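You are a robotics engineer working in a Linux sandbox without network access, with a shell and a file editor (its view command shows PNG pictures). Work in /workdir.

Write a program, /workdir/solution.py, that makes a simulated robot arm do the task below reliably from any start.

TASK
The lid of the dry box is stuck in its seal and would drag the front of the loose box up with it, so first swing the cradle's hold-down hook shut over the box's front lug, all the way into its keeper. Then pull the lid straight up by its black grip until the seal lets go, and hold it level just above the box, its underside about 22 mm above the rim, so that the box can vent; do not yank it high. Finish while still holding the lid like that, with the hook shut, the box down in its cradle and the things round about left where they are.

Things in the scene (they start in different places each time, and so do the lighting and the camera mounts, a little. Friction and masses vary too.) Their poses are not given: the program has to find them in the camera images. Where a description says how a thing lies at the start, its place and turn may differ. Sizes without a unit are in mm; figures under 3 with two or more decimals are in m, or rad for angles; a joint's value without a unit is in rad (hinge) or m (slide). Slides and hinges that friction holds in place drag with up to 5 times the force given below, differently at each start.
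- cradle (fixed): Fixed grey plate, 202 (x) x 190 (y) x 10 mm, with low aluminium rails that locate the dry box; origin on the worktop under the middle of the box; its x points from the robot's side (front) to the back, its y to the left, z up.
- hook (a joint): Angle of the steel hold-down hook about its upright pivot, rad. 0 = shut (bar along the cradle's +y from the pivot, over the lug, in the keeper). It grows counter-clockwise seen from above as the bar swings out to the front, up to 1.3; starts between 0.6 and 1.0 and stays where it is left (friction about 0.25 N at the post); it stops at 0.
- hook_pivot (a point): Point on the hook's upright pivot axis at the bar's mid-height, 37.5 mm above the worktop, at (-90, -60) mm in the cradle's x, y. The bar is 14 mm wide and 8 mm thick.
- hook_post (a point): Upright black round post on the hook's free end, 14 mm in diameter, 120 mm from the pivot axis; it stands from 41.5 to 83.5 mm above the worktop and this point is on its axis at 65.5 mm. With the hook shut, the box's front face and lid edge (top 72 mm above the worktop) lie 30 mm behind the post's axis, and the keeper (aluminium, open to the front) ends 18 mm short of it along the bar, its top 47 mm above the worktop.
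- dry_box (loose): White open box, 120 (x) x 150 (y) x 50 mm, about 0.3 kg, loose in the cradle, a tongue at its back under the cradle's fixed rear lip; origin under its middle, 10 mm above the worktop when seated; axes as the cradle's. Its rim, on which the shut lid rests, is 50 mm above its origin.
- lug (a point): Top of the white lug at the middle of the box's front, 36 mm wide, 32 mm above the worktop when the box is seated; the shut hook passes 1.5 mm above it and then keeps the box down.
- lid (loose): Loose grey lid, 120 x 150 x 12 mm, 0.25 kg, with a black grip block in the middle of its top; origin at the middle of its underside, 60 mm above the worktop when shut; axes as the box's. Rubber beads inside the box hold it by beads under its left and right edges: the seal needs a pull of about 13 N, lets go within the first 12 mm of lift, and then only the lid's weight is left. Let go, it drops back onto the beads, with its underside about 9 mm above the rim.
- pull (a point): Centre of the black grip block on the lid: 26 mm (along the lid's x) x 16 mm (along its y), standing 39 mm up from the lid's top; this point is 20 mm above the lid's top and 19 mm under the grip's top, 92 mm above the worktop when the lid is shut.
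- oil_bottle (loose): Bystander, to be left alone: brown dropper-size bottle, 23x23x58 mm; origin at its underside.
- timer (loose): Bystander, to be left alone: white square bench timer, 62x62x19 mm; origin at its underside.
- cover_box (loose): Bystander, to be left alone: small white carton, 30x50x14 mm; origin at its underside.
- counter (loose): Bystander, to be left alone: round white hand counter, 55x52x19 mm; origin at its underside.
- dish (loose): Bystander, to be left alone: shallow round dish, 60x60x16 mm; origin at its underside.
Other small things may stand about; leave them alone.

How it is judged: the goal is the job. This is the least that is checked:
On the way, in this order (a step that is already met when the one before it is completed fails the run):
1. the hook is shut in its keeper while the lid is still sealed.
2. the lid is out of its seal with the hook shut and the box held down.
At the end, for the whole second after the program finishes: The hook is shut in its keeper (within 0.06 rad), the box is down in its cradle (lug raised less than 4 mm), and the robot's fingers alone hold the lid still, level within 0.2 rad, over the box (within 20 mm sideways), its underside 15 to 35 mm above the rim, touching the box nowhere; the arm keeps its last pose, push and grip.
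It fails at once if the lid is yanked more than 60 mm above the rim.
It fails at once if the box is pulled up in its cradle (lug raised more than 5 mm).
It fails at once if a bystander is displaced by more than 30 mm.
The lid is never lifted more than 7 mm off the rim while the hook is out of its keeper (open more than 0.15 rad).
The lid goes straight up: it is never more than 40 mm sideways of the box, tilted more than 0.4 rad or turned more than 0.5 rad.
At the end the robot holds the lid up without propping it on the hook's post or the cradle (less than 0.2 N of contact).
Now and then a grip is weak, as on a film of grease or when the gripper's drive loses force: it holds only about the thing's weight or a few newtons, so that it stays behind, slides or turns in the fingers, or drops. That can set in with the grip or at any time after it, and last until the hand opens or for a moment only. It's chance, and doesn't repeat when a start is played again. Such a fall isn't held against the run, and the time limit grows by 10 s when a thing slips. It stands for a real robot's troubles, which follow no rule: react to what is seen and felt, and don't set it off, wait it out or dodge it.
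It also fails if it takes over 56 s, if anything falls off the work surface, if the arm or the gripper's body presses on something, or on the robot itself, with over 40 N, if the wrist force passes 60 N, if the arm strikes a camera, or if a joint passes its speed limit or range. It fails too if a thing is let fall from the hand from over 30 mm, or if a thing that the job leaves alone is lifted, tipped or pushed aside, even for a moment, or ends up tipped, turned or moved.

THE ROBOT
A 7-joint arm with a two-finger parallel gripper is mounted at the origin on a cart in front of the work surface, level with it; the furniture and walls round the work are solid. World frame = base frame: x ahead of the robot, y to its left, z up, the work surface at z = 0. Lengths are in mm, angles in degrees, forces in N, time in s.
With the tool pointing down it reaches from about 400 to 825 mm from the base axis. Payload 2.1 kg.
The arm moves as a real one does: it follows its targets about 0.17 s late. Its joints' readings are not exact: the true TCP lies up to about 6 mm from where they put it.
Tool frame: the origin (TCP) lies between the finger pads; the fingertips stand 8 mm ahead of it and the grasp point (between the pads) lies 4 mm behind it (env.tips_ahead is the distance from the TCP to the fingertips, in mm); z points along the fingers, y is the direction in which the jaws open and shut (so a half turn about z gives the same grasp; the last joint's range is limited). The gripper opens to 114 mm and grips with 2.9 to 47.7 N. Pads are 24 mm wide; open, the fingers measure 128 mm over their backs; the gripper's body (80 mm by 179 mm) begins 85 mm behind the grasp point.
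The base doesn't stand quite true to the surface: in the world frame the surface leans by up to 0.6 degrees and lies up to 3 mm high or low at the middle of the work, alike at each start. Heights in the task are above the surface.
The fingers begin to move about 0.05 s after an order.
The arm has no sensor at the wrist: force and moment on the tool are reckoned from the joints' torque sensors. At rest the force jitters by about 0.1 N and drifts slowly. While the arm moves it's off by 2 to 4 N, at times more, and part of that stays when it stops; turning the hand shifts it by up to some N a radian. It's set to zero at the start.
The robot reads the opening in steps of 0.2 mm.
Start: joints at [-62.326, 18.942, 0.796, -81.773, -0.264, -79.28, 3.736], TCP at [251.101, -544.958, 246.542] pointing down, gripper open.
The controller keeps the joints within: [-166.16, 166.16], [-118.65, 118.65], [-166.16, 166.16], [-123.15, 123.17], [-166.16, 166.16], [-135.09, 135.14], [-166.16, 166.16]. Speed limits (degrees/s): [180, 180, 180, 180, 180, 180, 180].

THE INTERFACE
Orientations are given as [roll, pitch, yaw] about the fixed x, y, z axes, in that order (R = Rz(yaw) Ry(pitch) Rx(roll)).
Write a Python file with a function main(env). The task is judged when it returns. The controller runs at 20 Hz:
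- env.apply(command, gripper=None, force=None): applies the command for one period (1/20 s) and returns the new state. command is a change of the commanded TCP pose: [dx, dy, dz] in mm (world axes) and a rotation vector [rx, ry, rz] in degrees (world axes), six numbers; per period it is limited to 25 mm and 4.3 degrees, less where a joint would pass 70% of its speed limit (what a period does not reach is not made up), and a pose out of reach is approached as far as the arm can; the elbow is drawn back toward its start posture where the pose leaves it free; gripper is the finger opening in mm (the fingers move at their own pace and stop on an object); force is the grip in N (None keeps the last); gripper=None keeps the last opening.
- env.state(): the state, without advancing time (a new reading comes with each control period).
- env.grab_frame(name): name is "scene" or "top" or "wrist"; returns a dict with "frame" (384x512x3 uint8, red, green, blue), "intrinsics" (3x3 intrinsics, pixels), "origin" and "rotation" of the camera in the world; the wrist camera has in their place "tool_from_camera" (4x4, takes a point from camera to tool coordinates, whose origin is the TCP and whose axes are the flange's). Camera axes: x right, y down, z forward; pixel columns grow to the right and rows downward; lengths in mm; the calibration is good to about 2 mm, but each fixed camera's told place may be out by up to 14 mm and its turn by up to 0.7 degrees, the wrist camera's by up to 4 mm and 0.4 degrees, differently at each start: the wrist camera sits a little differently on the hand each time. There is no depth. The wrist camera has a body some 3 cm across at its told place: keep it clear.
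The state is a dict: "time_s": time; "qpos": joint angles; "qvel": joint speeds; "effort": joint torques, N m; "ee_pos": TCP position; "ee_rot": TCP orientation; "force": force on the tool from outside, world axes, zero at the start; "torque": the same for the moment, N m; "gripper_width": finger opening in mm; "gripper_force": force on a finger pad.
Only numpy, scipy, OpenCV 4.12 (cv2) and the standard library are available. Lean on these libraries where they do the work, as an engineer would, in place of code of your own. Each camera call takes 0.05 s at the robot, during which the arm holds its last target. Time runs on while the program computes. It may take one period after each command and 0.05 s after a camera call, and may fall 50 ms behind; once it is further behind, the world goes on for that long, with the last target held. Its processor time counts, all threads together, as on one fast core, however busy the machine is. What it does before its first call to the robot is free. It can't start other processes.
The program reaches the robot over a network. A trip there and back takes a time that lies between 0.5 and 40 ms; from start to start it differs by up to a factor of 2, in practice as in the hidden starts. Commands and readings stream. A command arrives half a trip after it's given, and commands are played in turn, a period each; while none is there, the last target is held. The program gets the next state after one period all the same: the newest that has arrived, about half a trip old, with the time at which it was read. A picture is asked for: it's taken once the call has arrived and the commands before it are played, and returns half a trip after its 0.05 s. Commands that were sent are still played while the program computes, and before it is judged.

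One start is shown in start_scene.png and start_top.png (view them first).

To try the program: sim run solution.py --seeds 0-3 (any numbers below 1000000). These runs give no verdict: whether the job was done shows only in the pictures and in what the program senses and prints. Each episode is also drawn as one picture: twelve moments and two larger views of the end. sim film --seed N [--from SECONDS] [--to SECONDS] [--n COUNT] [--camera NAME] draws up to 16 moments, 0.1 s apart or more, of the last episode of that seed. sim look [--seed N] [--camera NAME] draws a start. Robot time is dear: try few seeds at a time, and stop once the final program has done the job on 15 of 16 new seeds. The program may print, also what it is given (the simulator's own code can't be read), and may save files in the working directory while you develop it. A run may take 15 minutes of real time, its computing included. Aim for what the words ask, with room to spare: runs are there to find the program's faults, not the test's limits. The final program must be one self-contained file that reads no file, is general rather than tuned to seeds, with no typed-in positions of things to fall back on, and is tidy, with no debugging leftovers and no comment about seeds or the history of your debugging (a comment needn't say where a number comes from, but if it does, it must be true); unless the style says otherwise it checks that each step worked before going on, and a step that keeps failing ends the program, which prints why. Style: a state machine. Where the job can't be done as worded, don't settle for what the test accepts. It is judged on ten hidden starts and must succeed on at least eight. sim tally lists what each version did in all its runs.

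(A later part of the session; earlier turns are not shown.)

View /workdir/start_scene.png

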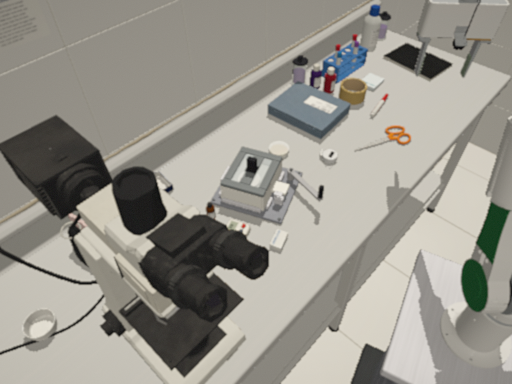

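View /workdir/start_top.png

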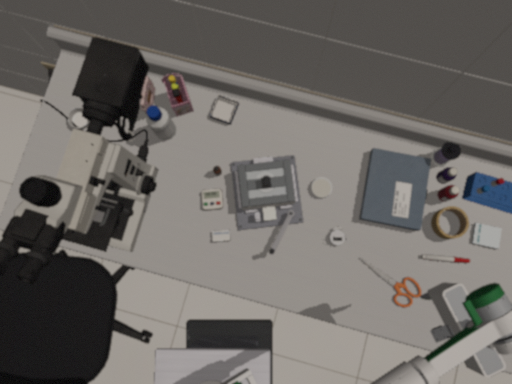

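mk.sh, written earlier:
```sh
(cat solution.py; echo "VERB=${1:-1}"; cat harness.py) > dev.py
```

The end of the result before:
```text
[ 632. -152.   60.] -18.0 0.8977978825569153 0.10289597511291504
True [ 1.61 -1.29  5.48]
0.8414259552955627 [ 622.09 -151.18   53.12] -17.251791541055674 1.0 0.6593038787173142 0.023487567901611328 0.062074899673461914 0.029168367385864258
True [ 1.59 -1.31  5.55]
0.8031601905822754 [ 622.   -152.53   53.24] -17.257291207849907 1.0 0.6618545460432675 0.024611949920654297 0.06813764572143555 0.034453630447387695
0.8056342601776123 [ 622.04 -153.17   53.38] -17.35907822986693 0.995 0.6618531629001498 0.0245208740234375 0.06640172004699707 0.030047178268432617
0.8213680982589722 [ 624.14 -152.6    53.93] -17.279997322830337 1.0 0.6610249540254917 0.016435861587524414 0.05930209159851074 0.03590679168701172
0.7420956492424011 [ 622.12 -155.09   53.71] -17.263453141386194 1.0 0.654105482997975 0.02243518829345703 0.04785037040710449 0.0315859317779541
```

```bash
cd /workdir; sh mk.sh; sim run dev.py --seeds 0
```

```text
seed 0: ran (58.85 s)
  peaks (forces smoothed over 0.04 s; joint_speed as a share of its limit): {'wrist_N': 17.42, 'joint_speed': 0.35}
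  printed:
       search 0.90 [ 632.5 -152.    60. ] -18.0
       fit 3 t=0.2 sup 0.81 [-1.56  1.28 -5.39] [ 250.22 -543.86  251.8 ] [-179.94   -0.    -65.24]
       fit 3 t=2.6 sup 0.81 [-0.1  -0.03  0.04] [ 582.28 -140.67  240.09] [179.86   0.01 -18.45]
       search 0.81 [ 622.5 -152.    60. ] -18.0
       fit 6 t=2.9 sup 1.00 [-0.11  0.44 -5.68] [ 622.53 -151.55   54.32] [ -0.01   0.01 -17.2 ]
       fit 6 t=3.9 sup 0.96 [ 0.01  0.65 -0.97] [ 622.74 -150.93   53.35] [ -0.01   0.01 -17.08]
       fit 2 t=3.9 sup 0.72 [0.04 0.82] [476.64 -68.79  -6.65] [0. 0. 0.]
    [  3.9 s] hook at 0.657 rad
       fit 6 t=13.7 sup 1.00 [ 0.4  -1.67  0.69] [ 622.63 -152.65   54.05] [  0.01   0.01 -17.26]
       fit 2 t=13.7 sup 0.77 [-0.1   0.23] [554.38 -68.41  -5.95] [0. 0. 0.]
    [ 13.7 s] hook at 0.001 rad
       fit 6 t=14.6 sup 1.00 [0.84 0.07 0.29] [ 623.45 -152.82   54.33] [ -0.     0.16 -17.22]
       fit 6 t=15.8 sup 0.96 [-0.26 -0.34 -0.43] [ 623.11 -153.07   53.91] [ -0.09  -0.02 -17.29]
       fit 6 t=18.1 sup 0.88 [0.03 0.33 0.35] [ 623.23 -152.77   54.26] [ -0.32   0.13 -17.26]
       fit 6 t=20.8 sup 0.93 [-1.67 -0.1  -1.55] [ 621.01 -151.85   72.6 ] [  0.02   0.12 -17.18]
       fit 6 t=22.5 sup 0.91 [-1.62 -0.06 -1.77] [ 623.16 -152.05   76.08] [ -0.01  -0.02 -17.19]
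       fit 6 t=22.9 sup 0.91 [-0.28  0.04 -0.27] [ 621.43 -151.75   74.38] [ -0.05   0.13 -17.19]
       fit 6 t=23.0 sup 0.91 [-0.14  0.11 -0.14] [ 621.34 -151.71   74.3 ] [ -0.03   0.16 -17.19]
       fit 6 t=24.3 sup 0.91 [0.94 0.47 1.81] [ 623.66 -151.35   80.65] [ -0.04   0.17 -17.09]
    [ 25.4 s] hold_lid: the lid does not stay still
       fit 6 t=26.8 sup 0.98 [ -1.32  -6.54 -17.29] [ 620.43 -157.21   63.37] [ -3.    -0.52 -16.92]
       fit 6 t=28.5 sup 0.97 [ 0.37  3.21 -3.08] [ 621.7  -154.41   60.13] [ -4.7   -0.25 -17.18]
       fit 6 t=30.8 sup 0.88 [-1.31  0.94  0.14] [ 620.73 -153.12   60.19] [ -1.16   0.37 -16.87]
       fit 6 t=33.4 sup 0.96 [-1.97  0.45 -2.22] [ 623.48 -151.09   73.16] [  0.11   0.03 -16.98]
       fit 6 t=34.6 sup 0.97 [1.88 0.74 2.16] [ 625.3  -152.12   79.94] [  0.1    0.12 -17.  ]
       fit 6 t=35.9 sup 0.97 [-1.06  0.57 -1.94] [ 623.07 -151.8    72.33] [  0.11   0.16 -17.  ]
       fit 6 t=37.0 sup 0.97 [0.81 0.68 0.93] [ 624.43 -151.8    78.46] [  0.09   0.11 -17.03]
    [ 38.1 s] hold_lid: the lid does not stay still
       fit 6 t=39.7 sup 0.93 [ -1.94   3.55 -16.53] [ 623.59 -147.8    61.94] [  5.45   0.04 -17.09]
       fit 6 t=41.4 sup 0.95 [ 1.71 -1.67  0.3 ] [ 624.73 -149.92   62.08] [  5.69   0.16 -16.64]
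       fit 6 t=43.8 sup 0.93 [0.08 0.31 1.5 ] [ 624.86 -149.8    63.61] [  3.42  -0.15 -15.82]
       fit 6 t=46.0 sup 0.90 [ 0.21 -1.54 -1.04] [ 627.04 -152.58   73.2 ] [  1.34  -0.48 -16.44]
       fit 6 t=47.2 sup 0.90 [ 0.55 -1.2   1.87] [ 626.76 -152.68   77.34] [  1.29  -0.29 -16.51]
       fit 6 t=47.6 sup 0.90 [ 0.08 -1.19 -0.06] [ 627.01 -152.35   78.32] [  1.28  -0.34 -16.5 ]
       fit 6 t=47.7 sup 0.91 [ 0.06 -1.35 -0.09] [ 627.02 -152.34   78.34] [  1.3   -0.32 -16.5 ]
       fit 6 t=49.0 sup 0.90 [-0.77 -1.39 -1.98] [ 625.51 -151.18   71.85] [  1.3   -0.36 -16.41]
    [ 50.0 s] hold_lid: the lid does not stay still
       fit 6 t=51.3 sup 0.96 [ 1.87 -1.3  -6.22] [ 627.01 -152.83   65.62] [ -1.46   0.08 -16.81]
       fit 6 t=53.0 sup 0.96 [-0.08 -0.19 -0.18] [ 626.87 -152.99   65.45] [ -1.49   0.02 -16.66]
       fit 6 t=55.3 sup 0.96 [0.42 0.86 0.67] [ 627.53 -152.28   66.09] [ -0.85   0.04 -16.91]
       fit 6 t=57.0 sup 0.92 [ 0.09 -1.83  0.35] [ 625.07 -152.87   76.41] [ -0.84   0.13 -16.47]
       fit 6 t=57.4 sup 0.90 [ 0.06 -0.11 -0.08] [ 624.76 -154.11   76.62] [ -0.92   0.06 -16.55]
    [ 57.4 s] done: holding the lid 22.5 mm above the rim, tilted 0.016 rad
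       log d/r_217057011.pkl
seed 0 drawn, picture: /workdir/pics/film_3_0.png
1 run
```

```bash
cd /workdir; python3 -c "import matplotlib" ; cat > pl.py <<'E'
import pickle,sys,numpy as np,cv2
s0,S,F,N,fin=pickle.load(open(sys.argv[1],'rb'))
t0,t1=float(sys.argv[2]),float(sys.argv[3]); k=int(sys.argv[4]) if len(sys.argv)>4 else 2
np.set_printoptions(precision=1,suppress=True,linewidth=200,floatmode='fixed')
c=np.array(s0['ee_pos'],float)
for i,(a,kw,s) in enumerate(S):
    c=c+a[:3]
    if t0<=s['time_s']<=t1 and i%k==0: print('%.2f'%s['time_s'],c,s['ee_pos']-c,s['force'],'%.1f %.1f'%(s['gripper_width'],s['gripper_force']),s['ee_rot'])
E
python3 pl.py d/r_217057011.pkl 3.5 27 2
```

View /workdir/pics/film_3_0.png

```text
3.52 [ 565.2 -133.8  159.3] [ 0.4 -0.6  8.2] [-7.9 -0.7 -0.6] 113.6 0.0 [179.9   0.2 -17.3]
3.62 [ 565.2 -133.8  159.3] [-0.8 -0.5  3.3] [-7.8 -1.9 -1.1] 113.6 0.0 [179.9   0.1 -17.3]
3.72 [ 565.2 -133.8  159.3] [-0.3 -0.4  1.7] [-7.7 -1.5 -0.9] 113.6 0.0 [179.9  -0.1 -17.2]
3.82 [ 565.2 -133.8  159.3] [0.2 0.3 1.0] [-7.3 -2.1 -0.4] 113.6 0.0 [180.0  -0.2 -17.2]
3.99 [ 565.2 -133.8  159.3] [0.6 2.7 0.3] [-8.5 -1.3  0.1] 113.6 0.0 [-180.0   -0.2  -16.9]
4.09 [ 560.8 -131.7  158.1] [4.5 0.3 1.2] [-8.2 -0.7 -0.3] 108.1 0.0 [-180.0   -0.1  -16.9]
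4.19 [ 549.2 -126.2  155.0] [13.8 -6.2  2.8] [-7.1 -0.9 -0.5] 95.7 0.0 [180.0   0.0 -16.5]
4.29 [ 532.5 -118.2  150.5] [ 22.2 -14.0   4.3] [-6.8 -2.0 -0.6] 82.2 0.0 [179.9   0.2 -14.6]
4.39 [ 513.0 -109.0  145.2] [ 29.0 -19.0   6.3] [-7.8 -2.4 -0.6] 68.7 0.0 [179.9   0.2 -10.7]
4.49 [493.0 -99.4 139.8] [ 32.6 -20.8   7.5] [-7.6 -3.4  0.0] 55.3 0.0 [179.9   0.2  -5.4]
4.59 [474.6 -90.7 134.8] [ 32.6 -19.9   7.7] [-9.2 -3.9 -0.4] 41.8 0.0 [179.9   0.2   0.9]
4.69 [460.1 -83.8 130.9] [ 28.6 -16.2   6.7] [-9.3 -4.4  0.3] 28.4 0.0 [-180.0    0.2    7.6]
4.79 [451.8 -79.9 128.7] [ 19.3 -10.8   4.7] [-11.0  -5.0  -1.1] 14.7 0.0 [-179.9    0.3   13.3]
4.89 [450.7 -79.3 127.5] [ 6.9 -3.9  2.5] [-10.2  -4.9  -0.8] 2.9 0.0 [-179.8    0.5   17.5]
4.99 [450.7 -79.3 121.9] [ 0.4 -0.9  6.0] [-10.8  -6.5  -0.3] 0.4 0.0 [-179.8    0.5   19.7]
5.09 [450.7 -79.3 113.8] [-0.9 -0.1 11.1] [-10.6  -6.5  -0.1] 0.4 0.0 [-179.9    0.2   20.4]
5.19 [450.7 -79.3 106.5] [-1.1 -0.2 13.9] [-11.6  -7.5   1.5] 0.4 0.0 [179.9   0.0  20.6]
5.29 [450.7 -79.3 103.4] [-1.3 -0.3 10.0] [-10.6  -6.1   0.3] 0.4 0.0 [179.9  -0.0  20.6]
5.39 [450.7 -79.3 103.4] [-1.6 -1.0  4.3] [-10.5  -5.6   0.2] 0.4 0.0 [179.9   0.0  20.5]
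5.49 [450.7 -79.3 103.4] [-1.8 -2.1  1.7] [-10.5  -6.7   0.2] 0.4 0.0 [179.9   0.0  20.4]
5.59 [450.7 -79.3 103.4] [-1.5 -1.6  0.7] [-11.3  -6.6  -0.0] 0.4 0.0 [179.9  -0.0  20.4]
5.69 [450.7 -79.3 103.4] [-1.2 -0.3  0.0] [-11.1  -7.1  -0.3] 0.4 0.0 [179.9  -0.1  20.6]
5.79 [450.7 -79.3 103.4] [-0.9 -0.3 -0.4] [-10.6  -6.8  -0.1] 0.4 0.0 [179.9  -0.1  20.6]
5.89 [450.9 -79.2 103.5] [-1.6 -0.5 -1.0] [-10.3  -6.7  -0.4] 0.4 0.0 [179.9  -0.1  20.5]
5.99 [451.6 -79.1 103.8] [-3.2 -0.5 -1.4] [-10.3  -6.5  -0.4] 0.4 0.0 [180.0   0.1  20.5]
6.09 [452.4 -79.0 104.2] [-3.3 -0.5 -1.1] [-10.5  -6.2  -1.4] 0.4 0.0 [180.0   0.0  20.5]
6.19 [453.0 -79.0 104.2] [-2.8 -0.4 -0.6] [-10.5  -6.5  -1.2] 0.4 0.0 [179.9   0.0  20.5]
6.29 [453.0 -79.0 102.1] [-1.6 -0.4  1.9] [-10.7  -6.3  -1.3] 0.4 0.0 [179.9  -0.1  20.5]
6.39 [453.0 -79.0  96.5] [-1.5 -0.4  6.8] [-10.5  -6.5  -0.6] 0.4 0.0 [179.9  -0.0  20.5]
6.49 [453.0 -79.0  88.7] [-0.9 -0.4 12.3] [-11.1  -6.1   0.3] 0.4 0.0 [179.9   0.0  20.5]
6.59 [453.0 -79.0  80.0] [ 1.5 -0.6 15.8] [-11.2  -5.9   0.5] 0.4 0.0 [179.8  -0.3  20.5]
6.69 [453.0 -79.0  71.6] [ 0.7 -0.5 16.1] [-10.2  -5.4  -0.1] 0.4 0.0 [179.8  -0.2  20.5]
6.79 [453.0 -79.0  64.8] [-0.1 -0.5 14.3] [-11.8  -6.2   0.1] 0.4 0.0 [179.9  -0.1  20.5]
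6.89 [453.0 -79.0  60.8] [-0.7 -0.4 10.4] [-10.9  -5.6   1.0] 0.4 0.0 [179.9  -0.0  20.5]
6.99 [453.0 -79.0  60.2] [-1.0 -0.4  4.9] [-11.2  -6.1  -0.3] 0.4 0.0 [179.9  -0.0  20.5]
7.09 [453.0 -79.0  60.2] [-1.2 -0.4  1.8] [-11.6  -5.8  -0.1] 0.4 0.0 [179.9  -0.0  20.5]
7.19 [453.0 -79.0  60.2] [-1.1 -0.4  0.7] [-10.9  -5.6   0.4] 0.4 0.0 [179.9  -0.0  20.5]
7.29 [452.7 -79.0  59.9] [-1.0 -0.4  0.6] [-10.9  -5.6  -0.0] 0.4 0.0 [179.9  -0.0  20.5]
7.39 [452.3 -79.0  59.5] [-0.8 -0.4  0.8] [-10.6  -6.1   0.1] 0.4 0.0 [179.9  -0.0  20.5]
7.49 [452.0 -79.0  59.1] [-0.5 -0.4  1.0] [-10.3  -6.1  -0.0] 0.4 0.0 [179.9  -0.0  20.5]
7.59 [452.0 -78.9  59.0] [-0.7 -0.5  0.8] [-10.0  -5.8  -0.2] 0.4 0.0 [179.9  -0.0  20.5]
7.69 [453.0 -78.2  59.0] [-2.1 -1.1  0.4] [-9.5 -5.5 -0.2] 0.4 0.0 [179.9  -0.0  20.5]
7.79 [455.0 -77.0  59.0] [-4.5 -2.0 -0.2] [-9.5 -5.2 -0.4] 0.4 0.0 [180.0   0.0  20.3]
7.89 [457.9 -75.4  59.0] [-7.8 -2.6 -1.2] [-9.7 -6.0  0.1] 0.4 0.0 [-180.0    0.2   19.6]
7.99 [461.5 -73.4  59.0] [-10.6  -3.2  -1.0] [-10.9  -6.7  -0.1] 0.4 0.0 [-179.9    0.4   18.6]
8.09 [465.8 -71.4  59.0] [-10.3  -3.8  -0.6] [-10.9  -5.0  -0.1] 0.4 0.0 [-180.0    0.2   17.2]
8.19 [470.7 -69.2  59.0] [-11.2  -4.2  -0.4] [-11.1  -6.8  -0.4] 0.4 0.3 [180.0   0.2  15.3]
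8.29 [476.0 -67.2  59.0] [-12.9  -4.2  -0.5] [-12.4  -5.9   0.9] 0.4 0.4 [-180.0    0.3   13.1]
8.39 [481.6 -65.3  59.0] [-13.7  -3.8  -0.5] [-12.8  -4.9   0.5] 0.4 0.4 [-180.0    0.3   10.9]
8.49 [487.4 -63.7  59.0] [-14.2  -3.3  -0.5] [-11.2  -4.4   0.4] 0.4 0.4 [-180.0    0.3    8.7]
8.59 [493.3 -62.4  59.0] [-14.4  -2.7  -0.5] [-11.8  -4.2  -0.5] 0.4 0.4 [-180.0    0.3    6.6]
8.69 [499.0 -61.3  59.0] [-14.4  -2.0  -0.6] [-11.8  -3.7   0.2] 0.4 0.4 [-180.0    0.3    4.1]
8.79 [504.4 -60.6  59.0] [-14.0  -1.2  -0.6] [-11.1  -3.3   0.1] 0.4 0.4 [-180.0    0.3    1.7]
8.89 [509.5 -60.2  59.0] [-13.3  -0.5  -0.6] [-11.4  -2.5   0.1] 0.4 0.4 [180.0   0.3  -0.6]
8.99 [513.9 -59.9  59.0] [-12.4   0.1  -0.6] [-10.9  -3.1   0.9] 0.4 0.4 [180.0   0.3  -2.8]
9.09 [517.6 -59.9  59.0] [-11.1   0.7  -0.5] [-11.2  -2.5   0.3] 0.4 0.4 [180.0   0.3  -4.8]
9.19 [520.4 -59.9  59.0] [-9.5  1.1 -0.5] [-10.2  -3.2   1.0] 0.4 0.4 [180.0   0.3  -6.6]
9.29 [522.2 -60.0  59.0] [-7.2  1.3 -0.5] [-9.3 -2.2 -0.2] 0.4 0.4 [179.9   0.2  -8.0]
9.39 [522.8 -60.0  59.0] [-4.8  1.3 -0.5] [-9.9 -0.9 -1.3] 0.4 0.4 [180.0   0.2  -9.1]
9.49 [523.5 -60.0  59.0] [-3.6  0.9 -0.2] [-9.5 -1.8 -1.7] 0.4 0.4 [179.9   0.1  -9.7]
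9.59 [525.0 -60.1  59.0] [-3.9  0.7 -0.1] [-10.0  -1.6  -1.1] 0.4 0.4 [179.9   0.1 -10.2]
9.69 [526.4 -60.1  59.0] [-4.0  0.6  0.0] [-9.8 -2.3 -1.1] 0.4 0.4 [179.9   0.0 -10.7]
9.79 [527.9 -60.2  59.0] [-3.9  0.3  0.1] [-10.0  -1.9  -0.9] 0.4 0.4 [179.9   0.0 -11.4]
9.89 [529.3 -60.3  59.0] [-3.9 -0.0  0.2] [-10.1  -2.0   0.3] 0.4 0.4 [179.9  -0.0 -12.1]
9.99 [530.8 -60.4  59.0] [-3.9 -0.3  0.2] [-10.2  -2.1   0.1] 0.4 0.4 [179.9  -0.0 -12.8]
10.09 [532.2 -60.6  59.0] [-3.9 -0.5  0.2] [-9.7 -0.4  0.3] 0.4 0.4 [179.9  -0.0 -13.5]
10.19 [533.7 -60.7  59.0] [-3.9 -0.6  0.2] [-8.9 -0.6  0.0] 0.4 0.3 [179.9  -0.0 -14.2]
10.29 [535.1 -60.9  59.0] [-3.9 -0.6  0.2] [-8.8 -1.5 -0.4] 0.4 0.3 [179.9  -0.0 -14.9]
10.39 [536.6 -61.1  59.0] [-3.9 -0.6  0.2] [-9.4 -0.7 -0.6] 0.4 0.4 [179.9  -0.0 -15.6]
10.49 [538.0 -61.4  59.0] [-3.9 -0.4  0.2] [-9.2 -0.4 -0.5] 0.4 0.4 [179.9  -0.0 -16.3]
10.59 [539.4 -61.8  59.0] [-3.8 -0.2  0.2] [-8.9 -0.6  0.2] 0.4 0.4 [179.9  -0.0 -16.9]
10.69 [540.8 -62.2  59.0] [-3.9  0.1  0.2] [-8.5 -1.0  0.1] 0.4 0.4 [179.9  -0.0 -17.4]
10.79 [542.1 -62.6  59.0] [-4.0  0.2  0.2] [-9.3 -1.0  0.4] 0.4 0.4 [179.9  -0.0 -17.4]
10.89 [543.5 -63.1  59.0] [-5.2  0.6  0.2] [-11.7  -0.2   3.5] 0.4 1.7 [179.9   0.2 -17.4]
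10.99 [544.9 -63.5  59.0] [-6.5  1.0  0.1] [-14.6   0.9   5.4] 0.4 3.2 [179.9   0.4 -17.3]
11.09 [546.3 -63.9  59.0] [-7.8  1.4  0.1] [-16.8   1.3   7.4] 0.4 4.3 [179.9   0.6 -17.3]
11.19 [546.3 -63.9  59.0] [-7.8  1.4  0.1] [-19.0   1.8   9.0] 0.4 5.3 [179.9   0.7 -17.3]
11.29 [546.3 -63.9  59.0] [-7.8  1.4  0.0] [-20.3   1.8   9.5] 0.4 5.8 [179.9   0.8 -17.3]
11.39 [544.0 -63.2  59.0] [-5.6  0.7  0.0] [-20.5   1.9  10.1] 0.4 5.9 [179.9   0.9 -17.3]
11.49 [538.9 -61.7  59.0] [-0.5 -0.8  0.0] [-20.8   1.8  10.1] 0.4 6.0 [179.8   0.9 -17.3]
11.59 [533.3 -59.9  59.0] [ 5.1 -2.6  0.1] [-16.7   1.8   7.7] 0.4 4.1 [179.9   0.6 -17.3]
11.69 [529.3 -58.7  59.0] [ 9.0 -3.8  0.1] [-10.0  -1.0   1.2] 0.4 0.7 [179.9  -0.0 -17.3]
11.79 [528.7 -58.5  61.3] [ 8.0 -3.8 -2.5] [-6.9 -1.3 -0.7] 0.4 0.0 [-180.0   -0.5  -17.3]
11.89 [528.7 -58.5  76.9] [  1.1  -3.3 -17.3] [-5.7 -2.0 -1.3] 0.4 0.0 [179.9   0.1 -17.4]
11.99 [528.7 -58.5  99.2] [ -0.3  -2.1 -33.0] [-7.1 -1.7 -2.6] 0.4 0.0 [179.9  -0.1 -17.3]
12.09 [528.7 -58.5 119.3] [ -3.5  -1.1 -37.6] [-7.3 -1.2 -1.0] 0.4 0.0 [179.9   0.3 -17.2]
12.19 [528.7 -58.5 128.0] [ -2.9  -0.9 -26.7] [-7.2 -1.4 -1.6] 0.4 0.0 [179.9   0.2 -17.2]
12.29 [530.0 -61.1 129.0] [ -1.8   1.4 -12.2] [-7.9 -0.7 -0.6] 1.4 0.0 [180.0  -0.2 -17.2]
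12.39 [538.5 -77.8 135.8] [-11.0  18.2 -11.3] [-8.4 -1.5 -1.0] 11.8 0.0 [179.9   0.0 -17.1]
12.49 [ 550.8 -101.9  145.5] [-19.6  37.4 -14.0] [-6.8  0.3 -0.3] 25.1 0.0 [180.0   0.1 -16.7]
12.59 [ 561.8 -123.5  154.2] [-20.9  42.2 -14.3] [-8.3  0.4 -0.9] 38.6 0.0 [180.0   0.0 -16.6]
12.69 [ 566.5 -132.9  158.0] [-14.4  30.2  -9.3] [-8.2 -0.1 -0.5] 52.0 0.0 [179.9  -0.1 -16.7]
12.79 [ 566.5 -132.9  158.0] [-5.3  9.7 -2.5] [-6.8 -0.5 -1.4] 65.5 0.0 [179.9  -0.5 -16.9]
12.89 [ 566.5 -132.9  158.0] [-3.1  0.6  0.2] [-7.9 -2.0 -0.3] 78.9 0.0 [179.8  -0.3 -17.1]
12.99 [ 566.5 -132.9  158.0] [-1.4  1.5  0.4] [-7.6 -2.2 -0.3] 92.4 0.0 [180.0  -0.2 -16.9]
13.09 [ 566.5 -132.9  158.0] [-0.8  2.3  0.3] [-7.4 -1.7 -0.1] 106.1 0.0 [-180.0   -0.1  -16.8]
13.19 [ 566.5 -132.9  158.0] [-0.9  1.6  0.2] [-7.3 -1.4  0.1] 112.6 0.0 [180.0  -0.0 -16.9]
13.29 [ 566.5 -132.9  158.0] [-1.2  0.0  0.2] [-7.9 -2.2 -0.6] 113.4 0.0 [180.0  -0.0 -17.0]
13.39 [ 566.5 -132.9  158.0] [-1.4 -1.3  0.2] [-8.3 -1.6  0.1] 113.6 0.0 [179.9  -0.0 -17.2]
13.49 [ 566.5 -132.9  158.0] [-1.2 -0.9  0.1] [-9.2 -1.1 -0.1] 113.6 0.0 [179.9  -0.0 -17.2]
13.68 [ 566.5 -132.9  158.0] [-1.0 -0.6 -0.0] [-8.9 -1.5 -0.2] 113.6 0.0 [179.9  -0.0 -17.1]
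13.78 [ 568.5 -133.6  157.0] [-2.8  0.1  1.0] [-8.6 -1.5 -0.3] 112.6 0.0 [179.9  -0.0 -17.1]
13.88 [ 581.4 -137.9  150.4] [-15.8   4.5   7.4] [-8.7 -0.8  0.2] 102.2 0.0 [179.9   0.1 -17.1]
13.97 [ 599.9 -144.2  140.9] [-29.2   9.4  14.1] [-9.7 -0.9  1.5] 88.9 0.0 [179.9   0.3 -17.1]
14.07 [ 616.6 -149.8  132.4] [-31.6  11.7  16.0] [-8.5 -1.2 -0.2] 75.5 0.0 [179.9   0.2 -17.1]
14.18 [ 623.8 -152.3  128.7] [-22.4   8.6  11.1] [-8.4 -1.1  0.5] 62.0 0.0 [179.9   0.1 -17.1]
14.28 [ 623.8 -152.3  128.7] [-9.2  2.3  4.1] [-7.9 -1.3 -0.9] 48.6 0.0 [179.9  -0.1 -17.3]
14.38 [ 623.8 -152.3  128.7] [-4.0  0.1  1.1] [-7.9 -1.4 -0.1] 41.0 0.0 [179.9  -0.1 -17.4]
14.47 [ 623.8 -152.3  128.7] [-2.0 -0.3  0.6] [-7.9 -2.1 -0.2] 40.2 0.0 [179.9  -0.1 -17.3]
14.65 [ 623.8 -152.3  128.1] [-1.2 -0.4  1.1] [-8.3 -2.1 -0.5] 40.0 0.0 [179.9  -0.1 -17.3]
14.75 [ 623.9 -152.3  124.0] [-1.2 -0.3  5.0] [-8.5 -2.1 -0.5] 40.0 0.0 [179.9  -0.0 -17.3]
14.85 [ 624.0 -152.3  117.1] [-0.7 -0.4 10.8] [-8.2 -2.0 -0.2] 40.0 0.0 [179.9  -0.1 -17.3]
14.95 [ 624.2 -152.4  108.5] [ 0.9 -0.7 15.4] [-7.7 -1.2  0.3] 40.0 0.0 [180.0  -0.3 -17.3]
15.05 [ 624.4 -152.4   99.7] [ 0.0 -0.5 16.6] [-7.9 -2.3  1.4] 40.0 0.0 [180.0  -0.2 -17.3]
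15.15 [ 624.5 -152.4   91.8] [-0.7 -0.5 15.6] [-8.8 -1.8  0.1] 40.0 0.0 [179.9  -0.1 -17.3]
15.25 [ 624.6 -152.5   86.1] [-1.1 -0.4 12.7] [-7.3 -1.5  0.3] 40.0 0.0 [179.9  -0.0 -17.3]
15.35 [ 624.7 -152.5   84.0] [-1.3 -0.3  7.6] [-7.6 -1.7 -0.5] 40.0 0.0 [179.9   0.0 -17.3]
15.45 [ 624.7 -152.5   84.0] [-1.3 -0.3  2.9] [-7.7 -1.2 -0.3] 40.0 0.0 [179.9   0.0 -17.3]
15.55 [ 624.7 -152.5   84.0] [-1.3 -0.4  1.1] [-8.3 -2.3 -0.4] 40.0 0.0 [179.9   0.0 -17.3]
15.65 [ 624.7 -152.5   84.0] [-1.2 -0.4  0.6] [-7.2 -2.0 -0.2] 40.0 0.0 [179.9  -0.0 -17.3]
15.82 [ 624.7 -152.5   83.9] [-1.2 -0.4  0.3] [-7.3 -1.6 -0.4] 40.0 0.0 [179.9  -0.0 -17.3]
15.93 [ 624.6 -152.5   83.8] [-1.1 -0.4  0.3] [-7.4 -1.2 -0.4] 40.0 0.0 [179.9  -0.0 -17.3]
16.02 [ 624.4 -152.6   83.7] [-1.1 -0.3  0.2] [-7.2 -1.4 -0.0] 40.0 0.0 [179.9  -0.0 -17.3]
16.12 [ 624.3 -152.6   83.6] [-1.1 -0.3  0.1] [-7.4 -1.0 -0.3] 40.0 0.0 [179.9   0.0 -17.3]
16.23 [ 624.3 -152.6   83.5] [-1.2 -0.3 -0.1] [-7.3 -1.1 -0.1] 40.0 0.0 [179.9   0.0 -17.3]
16.32 [ 624.3 -152.6   83.5] [-1.3 -0.3 -0.3] [-7.9 -1.2  0.3] 40.0 0.0 [179.9   0.0 -17.3]
16.43 [ 624.3 -152.6   83.5] [-1.4 -0.4 -0.4] [-7.8 -1.0  0.2] 40.0 0.0 [179.9   0.0 -17.3]
16.52 [ 624.3 -152.6   83.5] [-1.4 -0.4 -0.5] [-7.5 -1.0  0.2] 40.0 0.0 [179.9   0.1 -17.3]
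16.62 [ 624.4 -152.6   83.9] [-1.5 -0.3 -1.0] [-7.6 -1.0  0.1] 40.0 0.0 [179.9   0.1 -17.3]
16.73 [ 624.5 -152.7   84.3] [-1.6 -0.3 -1.4] [-7.6 -0.9 -0.2] 40.0 0.0 [179.9   0.1 -17.3]
16.82 [ 624.5 -152.7   84.7] [-1.6 -0.3 -1.9] [-7.4 -1.0 -0.1] 40.0 0.0 [179.9   0.1 -17.3]
16.93 [ 624.6 -152.7   85.1] [-2.0 -0.2 -2.3] [-7.0 -1.5 -0.0] 40.0 0.0 [179.9   0.1 -17.3]
17.02 [ 624.9 -152.7   85.5] [-2.4 -0.1 -2.3] [-7.4 -1.7  0.2] 40.0 0.0 [179.9   0.2 -17.3]
17.12 [ 625.2 -152.8   85.7] [-2.9 -0.1 -2.0] [-7.2 -1.5  0.3] 40.0 0.0 [179.9   0.2 -17.3]
17.23 [ 625.5 -152.9   85.8] [-3.5  0.0 -1.7] [-7.4 -1.6 -0.1] 40.0 0.0 [179.9   0.2 -17.3]
17.32 [ 625.9 -152.9   85.6] [-3.1 -0.0 -0.9] [-7.5 -1.8 -0.8] 40.0 0.0 [179.9   0.1 -17.3]
17.43 [ 625.9 -152.9   85.6] [-2.2 -0.2 -0.2] [-7.7 -2.4 -0.8] 39.0 0.0 [179.9   0.1 -17.3]
17.52 [ 625.9 -152.9   85.6] [-1.7 -0.3  0.2] [-8.4 -3.0 -1.4] 28.6 0.0 [179.9   0.0 -17.3]
17.62 [ 625.9 -152.9   85.6] [-1.6 -0.7  0.4] [-8.5 -2.7 -2.1] 15.9 36.2 [179.9  -0.0 -17.4]
17.73 [ 625.9 -152.9   85.6] [-1.6 -0.7  0.4] [-8.8 -2.5 -2.4] 15.9 45.0 [179.9  -0.0 -17.4]
17.82 [ 625.9 -152.9   85.6] [-1.6 -0.7  0.4] [-8.6 -2.7 -2.2] 15.9 45.0 [179.9   0.0 -17.4]
17.93 [ 625.9 -152.9   85.6] [-1.6 -0.7  0.4] [-8.8 -2.6 -2.2] 15.9 45.0 [179.9   0.0 -17.4]
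18.11 [ 625.9 -152.9   85.7] [-1.6 -0.7  0.4] [-8.7 -2.7 -2.0] 15.9 45.0 [179.9   0.0 -17.4]
18.21 [ 625.9 -152.9   86.0] [-1.6 -0.7 -0.0] [-9.0 -2.7 -2.0] 15.9 45.0 [179.9   0.0 -17.4]
18.31 [ 625.9 -152.9   86.7] [-1.6 -0.7 -0.7] [-8.9 -3.1 -1.9] 15.9 45.0 [179.9   0.0 -17.4]
18.41 [ 625.9 -152.9   87.7] [-1.6 -0.7 -1.6] [-8.8 -3.1 -2.6] 15.9 45.0 [179.9   0.0 -17.4]
18.51 [ 625.9 -152.9   88.9] [-1.6 -0.7 -2.8] [-8.8 -3.1 -3.4] 15.9 45.0 [179.9   0.1 -17.4]
18.61 [ 625.9 -152.9   90.2] [-1.7 -0.6 -4.0] [-8.4 -3.7 -6.1] 15.9 45.0 [179.9   0.1 -17.4]
18.71 [ 625.9 -152.9   91.8] [-2.3  0.7 -5.0] [-8.5 -2.0 -7.3] 15.9 45.0 [-180.0    0.2  -17.1]
18.81 [ 625.9 -152.9   93.4] [-2.5  1.4 -5.4] [ -8.0  -1.7 -11.6] 15.9 45.0 [-179.9    0.3  -17.4]
18.91 [ 625.9 -152.9   95.2] [-2.6  1.5 -7.0] [ -5.9  -2.4 -16.3] 15.9 45.0 [-180.0    0.3  -17.4]
19.01 [ 625.9 -152.9   96.9] [-2.8  1.3 -8.0] [ -5.6  -2.8 -19.0] 15.9 45.0 [-180.0    0.3  -17.4]
19.11 [ 625.9 -152.9   98.6] [-3.2  1.3 -4.5] [-7.2 -0.6 -7.4] 15.9 45.0 [-180.0    0.4  -17.5]
19.21 [ 625.9 -152.9  100.3] [-0.0 -0.1  0.8] [-7.3  0.7 -2.8] 15.9 45.0 [179.9  -0.2 -17.0]
19.31 [ 625.9 -152.9  101.9] [ 1.4 -1.7  1.3] [-8.6 -1.7 -4.1] 15.9 45.0 [179.9  -0.5 -17.1]
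19.41 [ 625.9 -152.9  103.4] [-1.7 -1.1  0.1] [-8.1 -1.2 -3.5] 15.9 45.0 [179.9   0.0 -17.3]
19.51 [ 625.9 -152.9  104.7] [-0.7 -1.5 -0.9] [-7.2 -1.4 -3.3] 15.9 45.0 [179.9  -0.2 -17.3]
19.61 [ 625.9 -152.9  105.8] [-0.2 -1.1 -1.4] [-6.5 -0.3 -2.8] 15.9 45.0 [179.9  -0.2 -17.3]
19.71 [ 625.9 -152.9  106.6] [-1.1 -0.7 -1.4] [-7.2 -0.9 -2.1] 15.9 45.0 [179.9  -0.1 -17.3]
19.81 [ 625.9 -152.9  107.1] [-1.1 -0.5 -1.1] [-7.0 -1.2 -2.7] 15.9 45.0 [179.9  -0.1 -17.3]
19.91 [ 625.9 -152.9  107.3] [-0.8 -0.5 -0.5] [-7.2 -1.1 -2.8] 15.9 45.0 [179.9  -0.1 -17.3]
20.01 [ 625.9 -152.9  107.3] [-1.0 -0.4 -0.1] [-7.5 -0.9 -2.8] 15.9 45.0 [180.0  -0.1 -17.3]
20.11 [ 625.9 -152.9  107.3] [-1.1 -0.3  0.0] [-7.1 -0.9 -2.6] 15.9 45.0 [180.0  -0.0 -17.3]
20.21 [ 625.9 -152.9  107.3] [-1.1 -0.3  0.1] [-7.3 -0.6 -2.8] 15.9 45.0 [180.0  -0.0 -17.3]
20.31 [ 625.3 -152.9  106.6] [-0.5 -0.3  0.8] [-7.4 -0.7 -2.8] 15.9 45.0 [180.0  -0.0 -17.3]
20.41 [ 624.6 -152.8  105.8] [ 0.2 -0.4  1.8] [-7.4 -0.9 -2.8] 15.9 45.0 [180.0  -0.0 -17.3]
20.51 [ 623.9 -152.7  105.0] [ 1.4 -0.7  2.9] [-6.6 -1.1 -3.4] 15.9 45.0 [180.0  -0.2 -17.3]
20.61 [ 622.9 -152.5  104.0] [ 2.2 -0.9  3.5] [-6.5 -1.1 -3.0] 15.9 45.0 [180.0  -0.2 -17.3]
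20.71 [ 622.3 -152.4  103.4] [ 1.4 -0.7  2.5] [-6.4 -0.8 -3.3] 15.9 45.0 [180.0  -0.1 -17.3]
20.88 [ 622.3 -152.4  103.5] [-0.5 -0.3  0.6] [-7.4 -1.5 -2.1] 15.9 45.0 [179.9  -0.0 -17.3]
20.98 [ 622.3 -152.4  104.3] [-0.8 -0.2 -0.4] [-7.4 -1.4 -2.2] 15.9 45.0 [179.9  -0.0 -17.3]
21.08 [ 622.3 -152.4  105.3] [-0.9 -0.2 -1.3] [-7.3 -1.5 -2.4] 15.9 45.0 [179.9  -0.0 -17.3]
21.18 [ 622.3 -152.4  106.3] [-1.1 -0.2 -1.7] [-7.6 -1.1 -2.2] 15.9 45.0 [179.9  -0.0 -17.3]
21.28 [ 622.3 -152.4  106.7] [-1.7 -0.1 -1.6] [-7.4 -0.6 -2.1] 15.9 45.0 [179.9   0.0 -17.3]
21.38 [ 622.3 -152.4  106.7] [-2.1 -0.0 -1.1] [-7.5 -0.8 -2.0] 15.9 45.0 [179.9   0.1 -17.3]
21.48 [ 622.3 -152.4  106.7] [-2.3  0.0 -1.0] [-7.4 -0.5 -2.4] 15.9 45.0 [179.9   0.1 -17.3]
21.58 [ 622.3 -152.4  106.7] [-2.4  0.0 -0.9] [-7.3 -0.5 -2.8] 15.9 45.0 [179.9   0.1 -17.3]
21.68 [ 623.6 -152.7  107.9] [-3.8  0.0 -2.0] [-7.2 -0.4 -3.3] 15.9 45.0 [179.9   0.1 -17.3]
21.78 [ 624.9 -152.8  109.0] [-4.2 -0.3 -1.8] [-6.9  0.2 -3.1] 15.9 45.0 [179.9   0.1 -17.4]
21.88 [ 625.7 -152.7  109.5] [-3.4 -1.0 -0.3] [-7.7 -1.2 -2.3] 15.9 45.0 [179.9  -0.1 -17.4]
21.98 [ 625.9 -152.4  109.2] [-2.2 -1.1  1.6] [-8.5 -0.9 -2.9] 15.9 45.0 [179.9  -0.2 -17.3]
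22.08 [ 625.5 -152.2  108.3] [-1.0 -1.0  3.2] [-8.3 -0.9 -2.7] 15.9 45.0 [179.9  -0.2 -17.3]
22.18 [ 625.0 -152.2  107.3] [-0.5 -0.9  3.6] [-8.0 -1.3 -3.2] 15.9 45.0 [179.9  -0.1 -17.3]
22.28 [ 624.4 -152.1  106.5] [ 0.4 -1.0  3.6] [-8.3 -0.8 -3.1] 15.9 45.0 [179.9  -0.2 -17.4]
22.38 [ 623.7 -152.1  106.1] [ 2.0 -1.2  3.6] [-7.5 -0.6 -2.6] 15.9 45.0 [180.0  -0.3 -17.4]
22.56 [ 623.7 -152.1  106.1] [ 0.0 -0.8  1.3] [-6.9 -1.7 -2.8] 15.9 45.0 [179.9  -0.1 -17.4]
22.66 [ 623.7 -152.1  106.1] [-0.6 -0.7  0.7] [-7.3 -1.7 -2.8] 15.9 45.0 [179.9  -0.1 -17.4]
22.76 [ 623.7 -152.1  106.1] [-0.9 -0.6  0.4] [-7.2 -1.4 -2.9] 15.9 45.0 [179.9  -0.0 -17.4]
23.02 [ 623.7 -152.1  106.1] [-1.2 -0.6  0.1] [-6.8 -1.5 -2.4] 15.9 45.0 [179.9  -0.0 -17.4]
23.12 [ 623.7 -152.1  106.3] [-1.3 -0.6 -0.2] [-6.8 -1.6 -2.6] 15.9 45.0 [179.9  -0.0 -17.4]
23.22 [ 623.7 -152.1  106.7] [-1.3 -0.6 -0.6] [-6.9 -1.4 -2.7] 15.9 45.0 [179.9  -0.0 -17.4]
23.32 [ 623.7 -152.1  107.3] [-1.3 -0.6 -1.2] [-6.9 -1.4 -2.6] 15.9 45.0 [179.9   0.0 -17.4]
23.42 [ 623.7 -152.1  107.6] [-1.5 -0.5 -1.5] [-7.0 -1.4 -2.6] 15.9 45.0 [179.9   0.0 -17.4]
23.52 [ 623.7 -152.1  107.7] [-1.9 -0.5 -1.6] [-7.0 -1.2 -2.4] 15.9 45.0 [179.9   0.1 -17.4]
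23.62 [ 623.7 -152.1  107.7] [-2.1 -0.5 -1.6] [-6.9 -1.8 -2.8] 15.9 45.0 [179.9   0.1 -17.4]
23.72 [ 623.7 -152.1  107.7] [-2.2 -0.4 -1.6] [-7.0 -1.9 -2.5] 15.9 45.0 [179.9   0.2 -17.4]
23.82 [ 624.0 -152.2  108.5] [-2.6 -0.3 -2.4] [-7.0 -2.0 -2.7] 15.9 45.0 [179.9   0.2 -17.4]
23.92 [ 624.7 -152.4  110.3] [-3.5 -0.1 -4.2] [-7.0 -1.8 -2.8] 15.9 45.0 [179.9   0.2 -17.4]
24.02 [ 625.5 -152.6  112.0] [-4.5  0.3 -4.9] [-7.2 -1.7 -4.0] 15.9 45.0 [179.9   0.3 -17.3]
24.12 [ 626.2 -152.9  113.1] [-3.5  0.6 -3.6] [-7.2 -1.3 -3.2] 15.9 45.0 [179.9   0.2 -17.3]
24.29 [ 626.3 -153.1  113.3] [-1.5  0.7 -0.8] [-7.1 -2.2 -3.4] 15.9 45.0 [179.9   0.0 -17.3]
24.39 [ 626.3 -153.1  112.7] [-1.2  0.7  0.4] [-7.1 -2.3 -2.9] 15.9 45.0 [179.9   0.0 -17.3]
24.49 [ 626.3 -153.1  111.3] [-1.2  0.3  1.8] [-7.5 -2.0 -3.0] 15.9 45.0 [179.9   0.0 -17.3]
24.59 [ 626.3 -153.1  109.8] [-1.2  0.0  3.3] [-7.6 -1.2 -2.5] 15.9 45.0 [179.9  -0.0 -17.3]
24.69 [ 626.3 -153.1  108.7] [-0.2 -0.4  4.4] [-8.7 -0.9 -2.6] 15.9 45.0 [180.0  -0.2 -17.3]
24.79 [ 626.3 -153.1  108.6] [ 0.6 -0.7  4.6] [-9.1 -0.7 -2.7] 15.9 45.0 [180.0  -0.3 -17.3]
24.89 [ 626.3 -153.1  108.6] [ 0.8 -0.9  4.3] [-8.9 -0.8 -3.0] 15.9 45.0 [180.0  -0.4 -17.3]
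24.99 [ 626.3 -153.1  108.6] [-0.0 -0.7  2.8] [-7.7 -1.6 -2.8] 15.9 45.0 [180.0  -0.3 -17.3]
25.09 [ 625.7 -152.9  107.5] [ 0.0 -0.8  2.7] [-7.6 -1.4 -3.1] 15.9 45.0 [180.0  -0.2 -17.3]
25.19 [ 624.7 -152.7  105.8] [ 0.7 -0.8  3.4] [-7.3 -1.2 -3.3] 15.9 45.0 [180.0  -0.1 -17.3]
25.29 [ 623.9 -152.5  104.6] [ 0.5 -0.8  3.0] [-7.4 -1.6 -2.2] 15.9 45.0 [179.9  -0.1 -17.3]
25.39 [ 623.5 -152.4  104.0] [-0.1 -0.7  1.9] [-6.5 -1.7 -2.3] 15.9 45.0 [179.9  -0.0 -17.3]
25.49 [ 623.5 -152.4  103.4] [-0.8 -0.5  1.2] [-6.8 -1.3 -1.7] 15.9 45.0 [179.9   0.0 -17.3]
25.59 [ 623.5 -152.4  101.8] [-1.0 -0.5  2.2] [-7.0 -1.6 -1.5] 15.9 45.0 [179.9  -0.0 -17.3]
25.69 [ 623.5 -152.4   99.4] [-1.0 -0.5  3.7] [-7.2 -1.7 -1.1] 15.9 45.0 [179.9  -0.0 -17.3]
25.79 [ 623.5 -152.4   96.6] [-1.1 -0.4  4.7] [-7.6 -1.5 -0.8] 15.9 45.0 [180.0  -0.0 -17.3]
25.89 [ 623.5 -152.4   93.7] [-1.2 -0.7  5.2] [-7.9 -0.9  0.7] 15.9 45.0 [180.0  -0.0 -17.4]
25.99 [ 623.5 -152.4   90.9] [-1.0  0.2  7.0] [-7.8 -1.8  7.0] 15.9 45.0 [179.9   0.0 -17.3]
26.09 [ 623.5 -152.4   90.9] [-1.0  0.1  6.8] [-9.4 -0.5 14.1] 15.9 45.0 [179.9   0.0 -17.3]
26.19 [ 623.5 -152.4   90.9] [-1.0  0.2  6.7] [-10.8  -0.7  15.6] 15.9 45.0 [179.9  -0.0 -17.3]
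26.29 [ 623.5 -152.4   90.9] [ 0.2 -0.1  5.9] [-8.1 -2.2  0.5] 16.7 0.0 [179.9  -0.3 -17.4]
26.39 [ 623.5 -152.4   90.9] [-1.3  0.4  1.5] [-7.6 -0.2  2.0] 27.1 0.8 [180.0   0.0 -17.1]
26.49 [ 623.5 -152.4   90.9] [-0.2  2.8  1.2] [-7.6  0.8  3.3] 37.7 1.6 [-179.9   -0.1  -17.4]
26.59 [ 623.5 -152.4   90.9] [-0.1  2.3  0.9] [-8.1 -0.3  4.2] 39.8 2.2 [-179.9   -0.1  -17.4]
26.69 [ 623.5 -152.4   90.9] [-0.1  2.3  0.6] [-7.9  0.4  3.0] 40.0 1.8 [-179.9   -0.1  -17.4]
26.87 [ 623.5 -152.4   90.9] [-0.4  0.8 -0.2] [-7.8 -0.7  2.3] 40.0 1.6 [180.0  -0.1 -17.3]
26.97 [ 623.2 -152.7   91.0] [-0.2  0.7 -0.4] [-7.7  0.1  1.9] 40.0 1.3 [180.0  -0.1 -17.3]
Traceback (most recent call last):
  File "<string>", line 1, in <module>
    import matplotlib
ModuleNotFoundError: No module named 'matplotlib'
```

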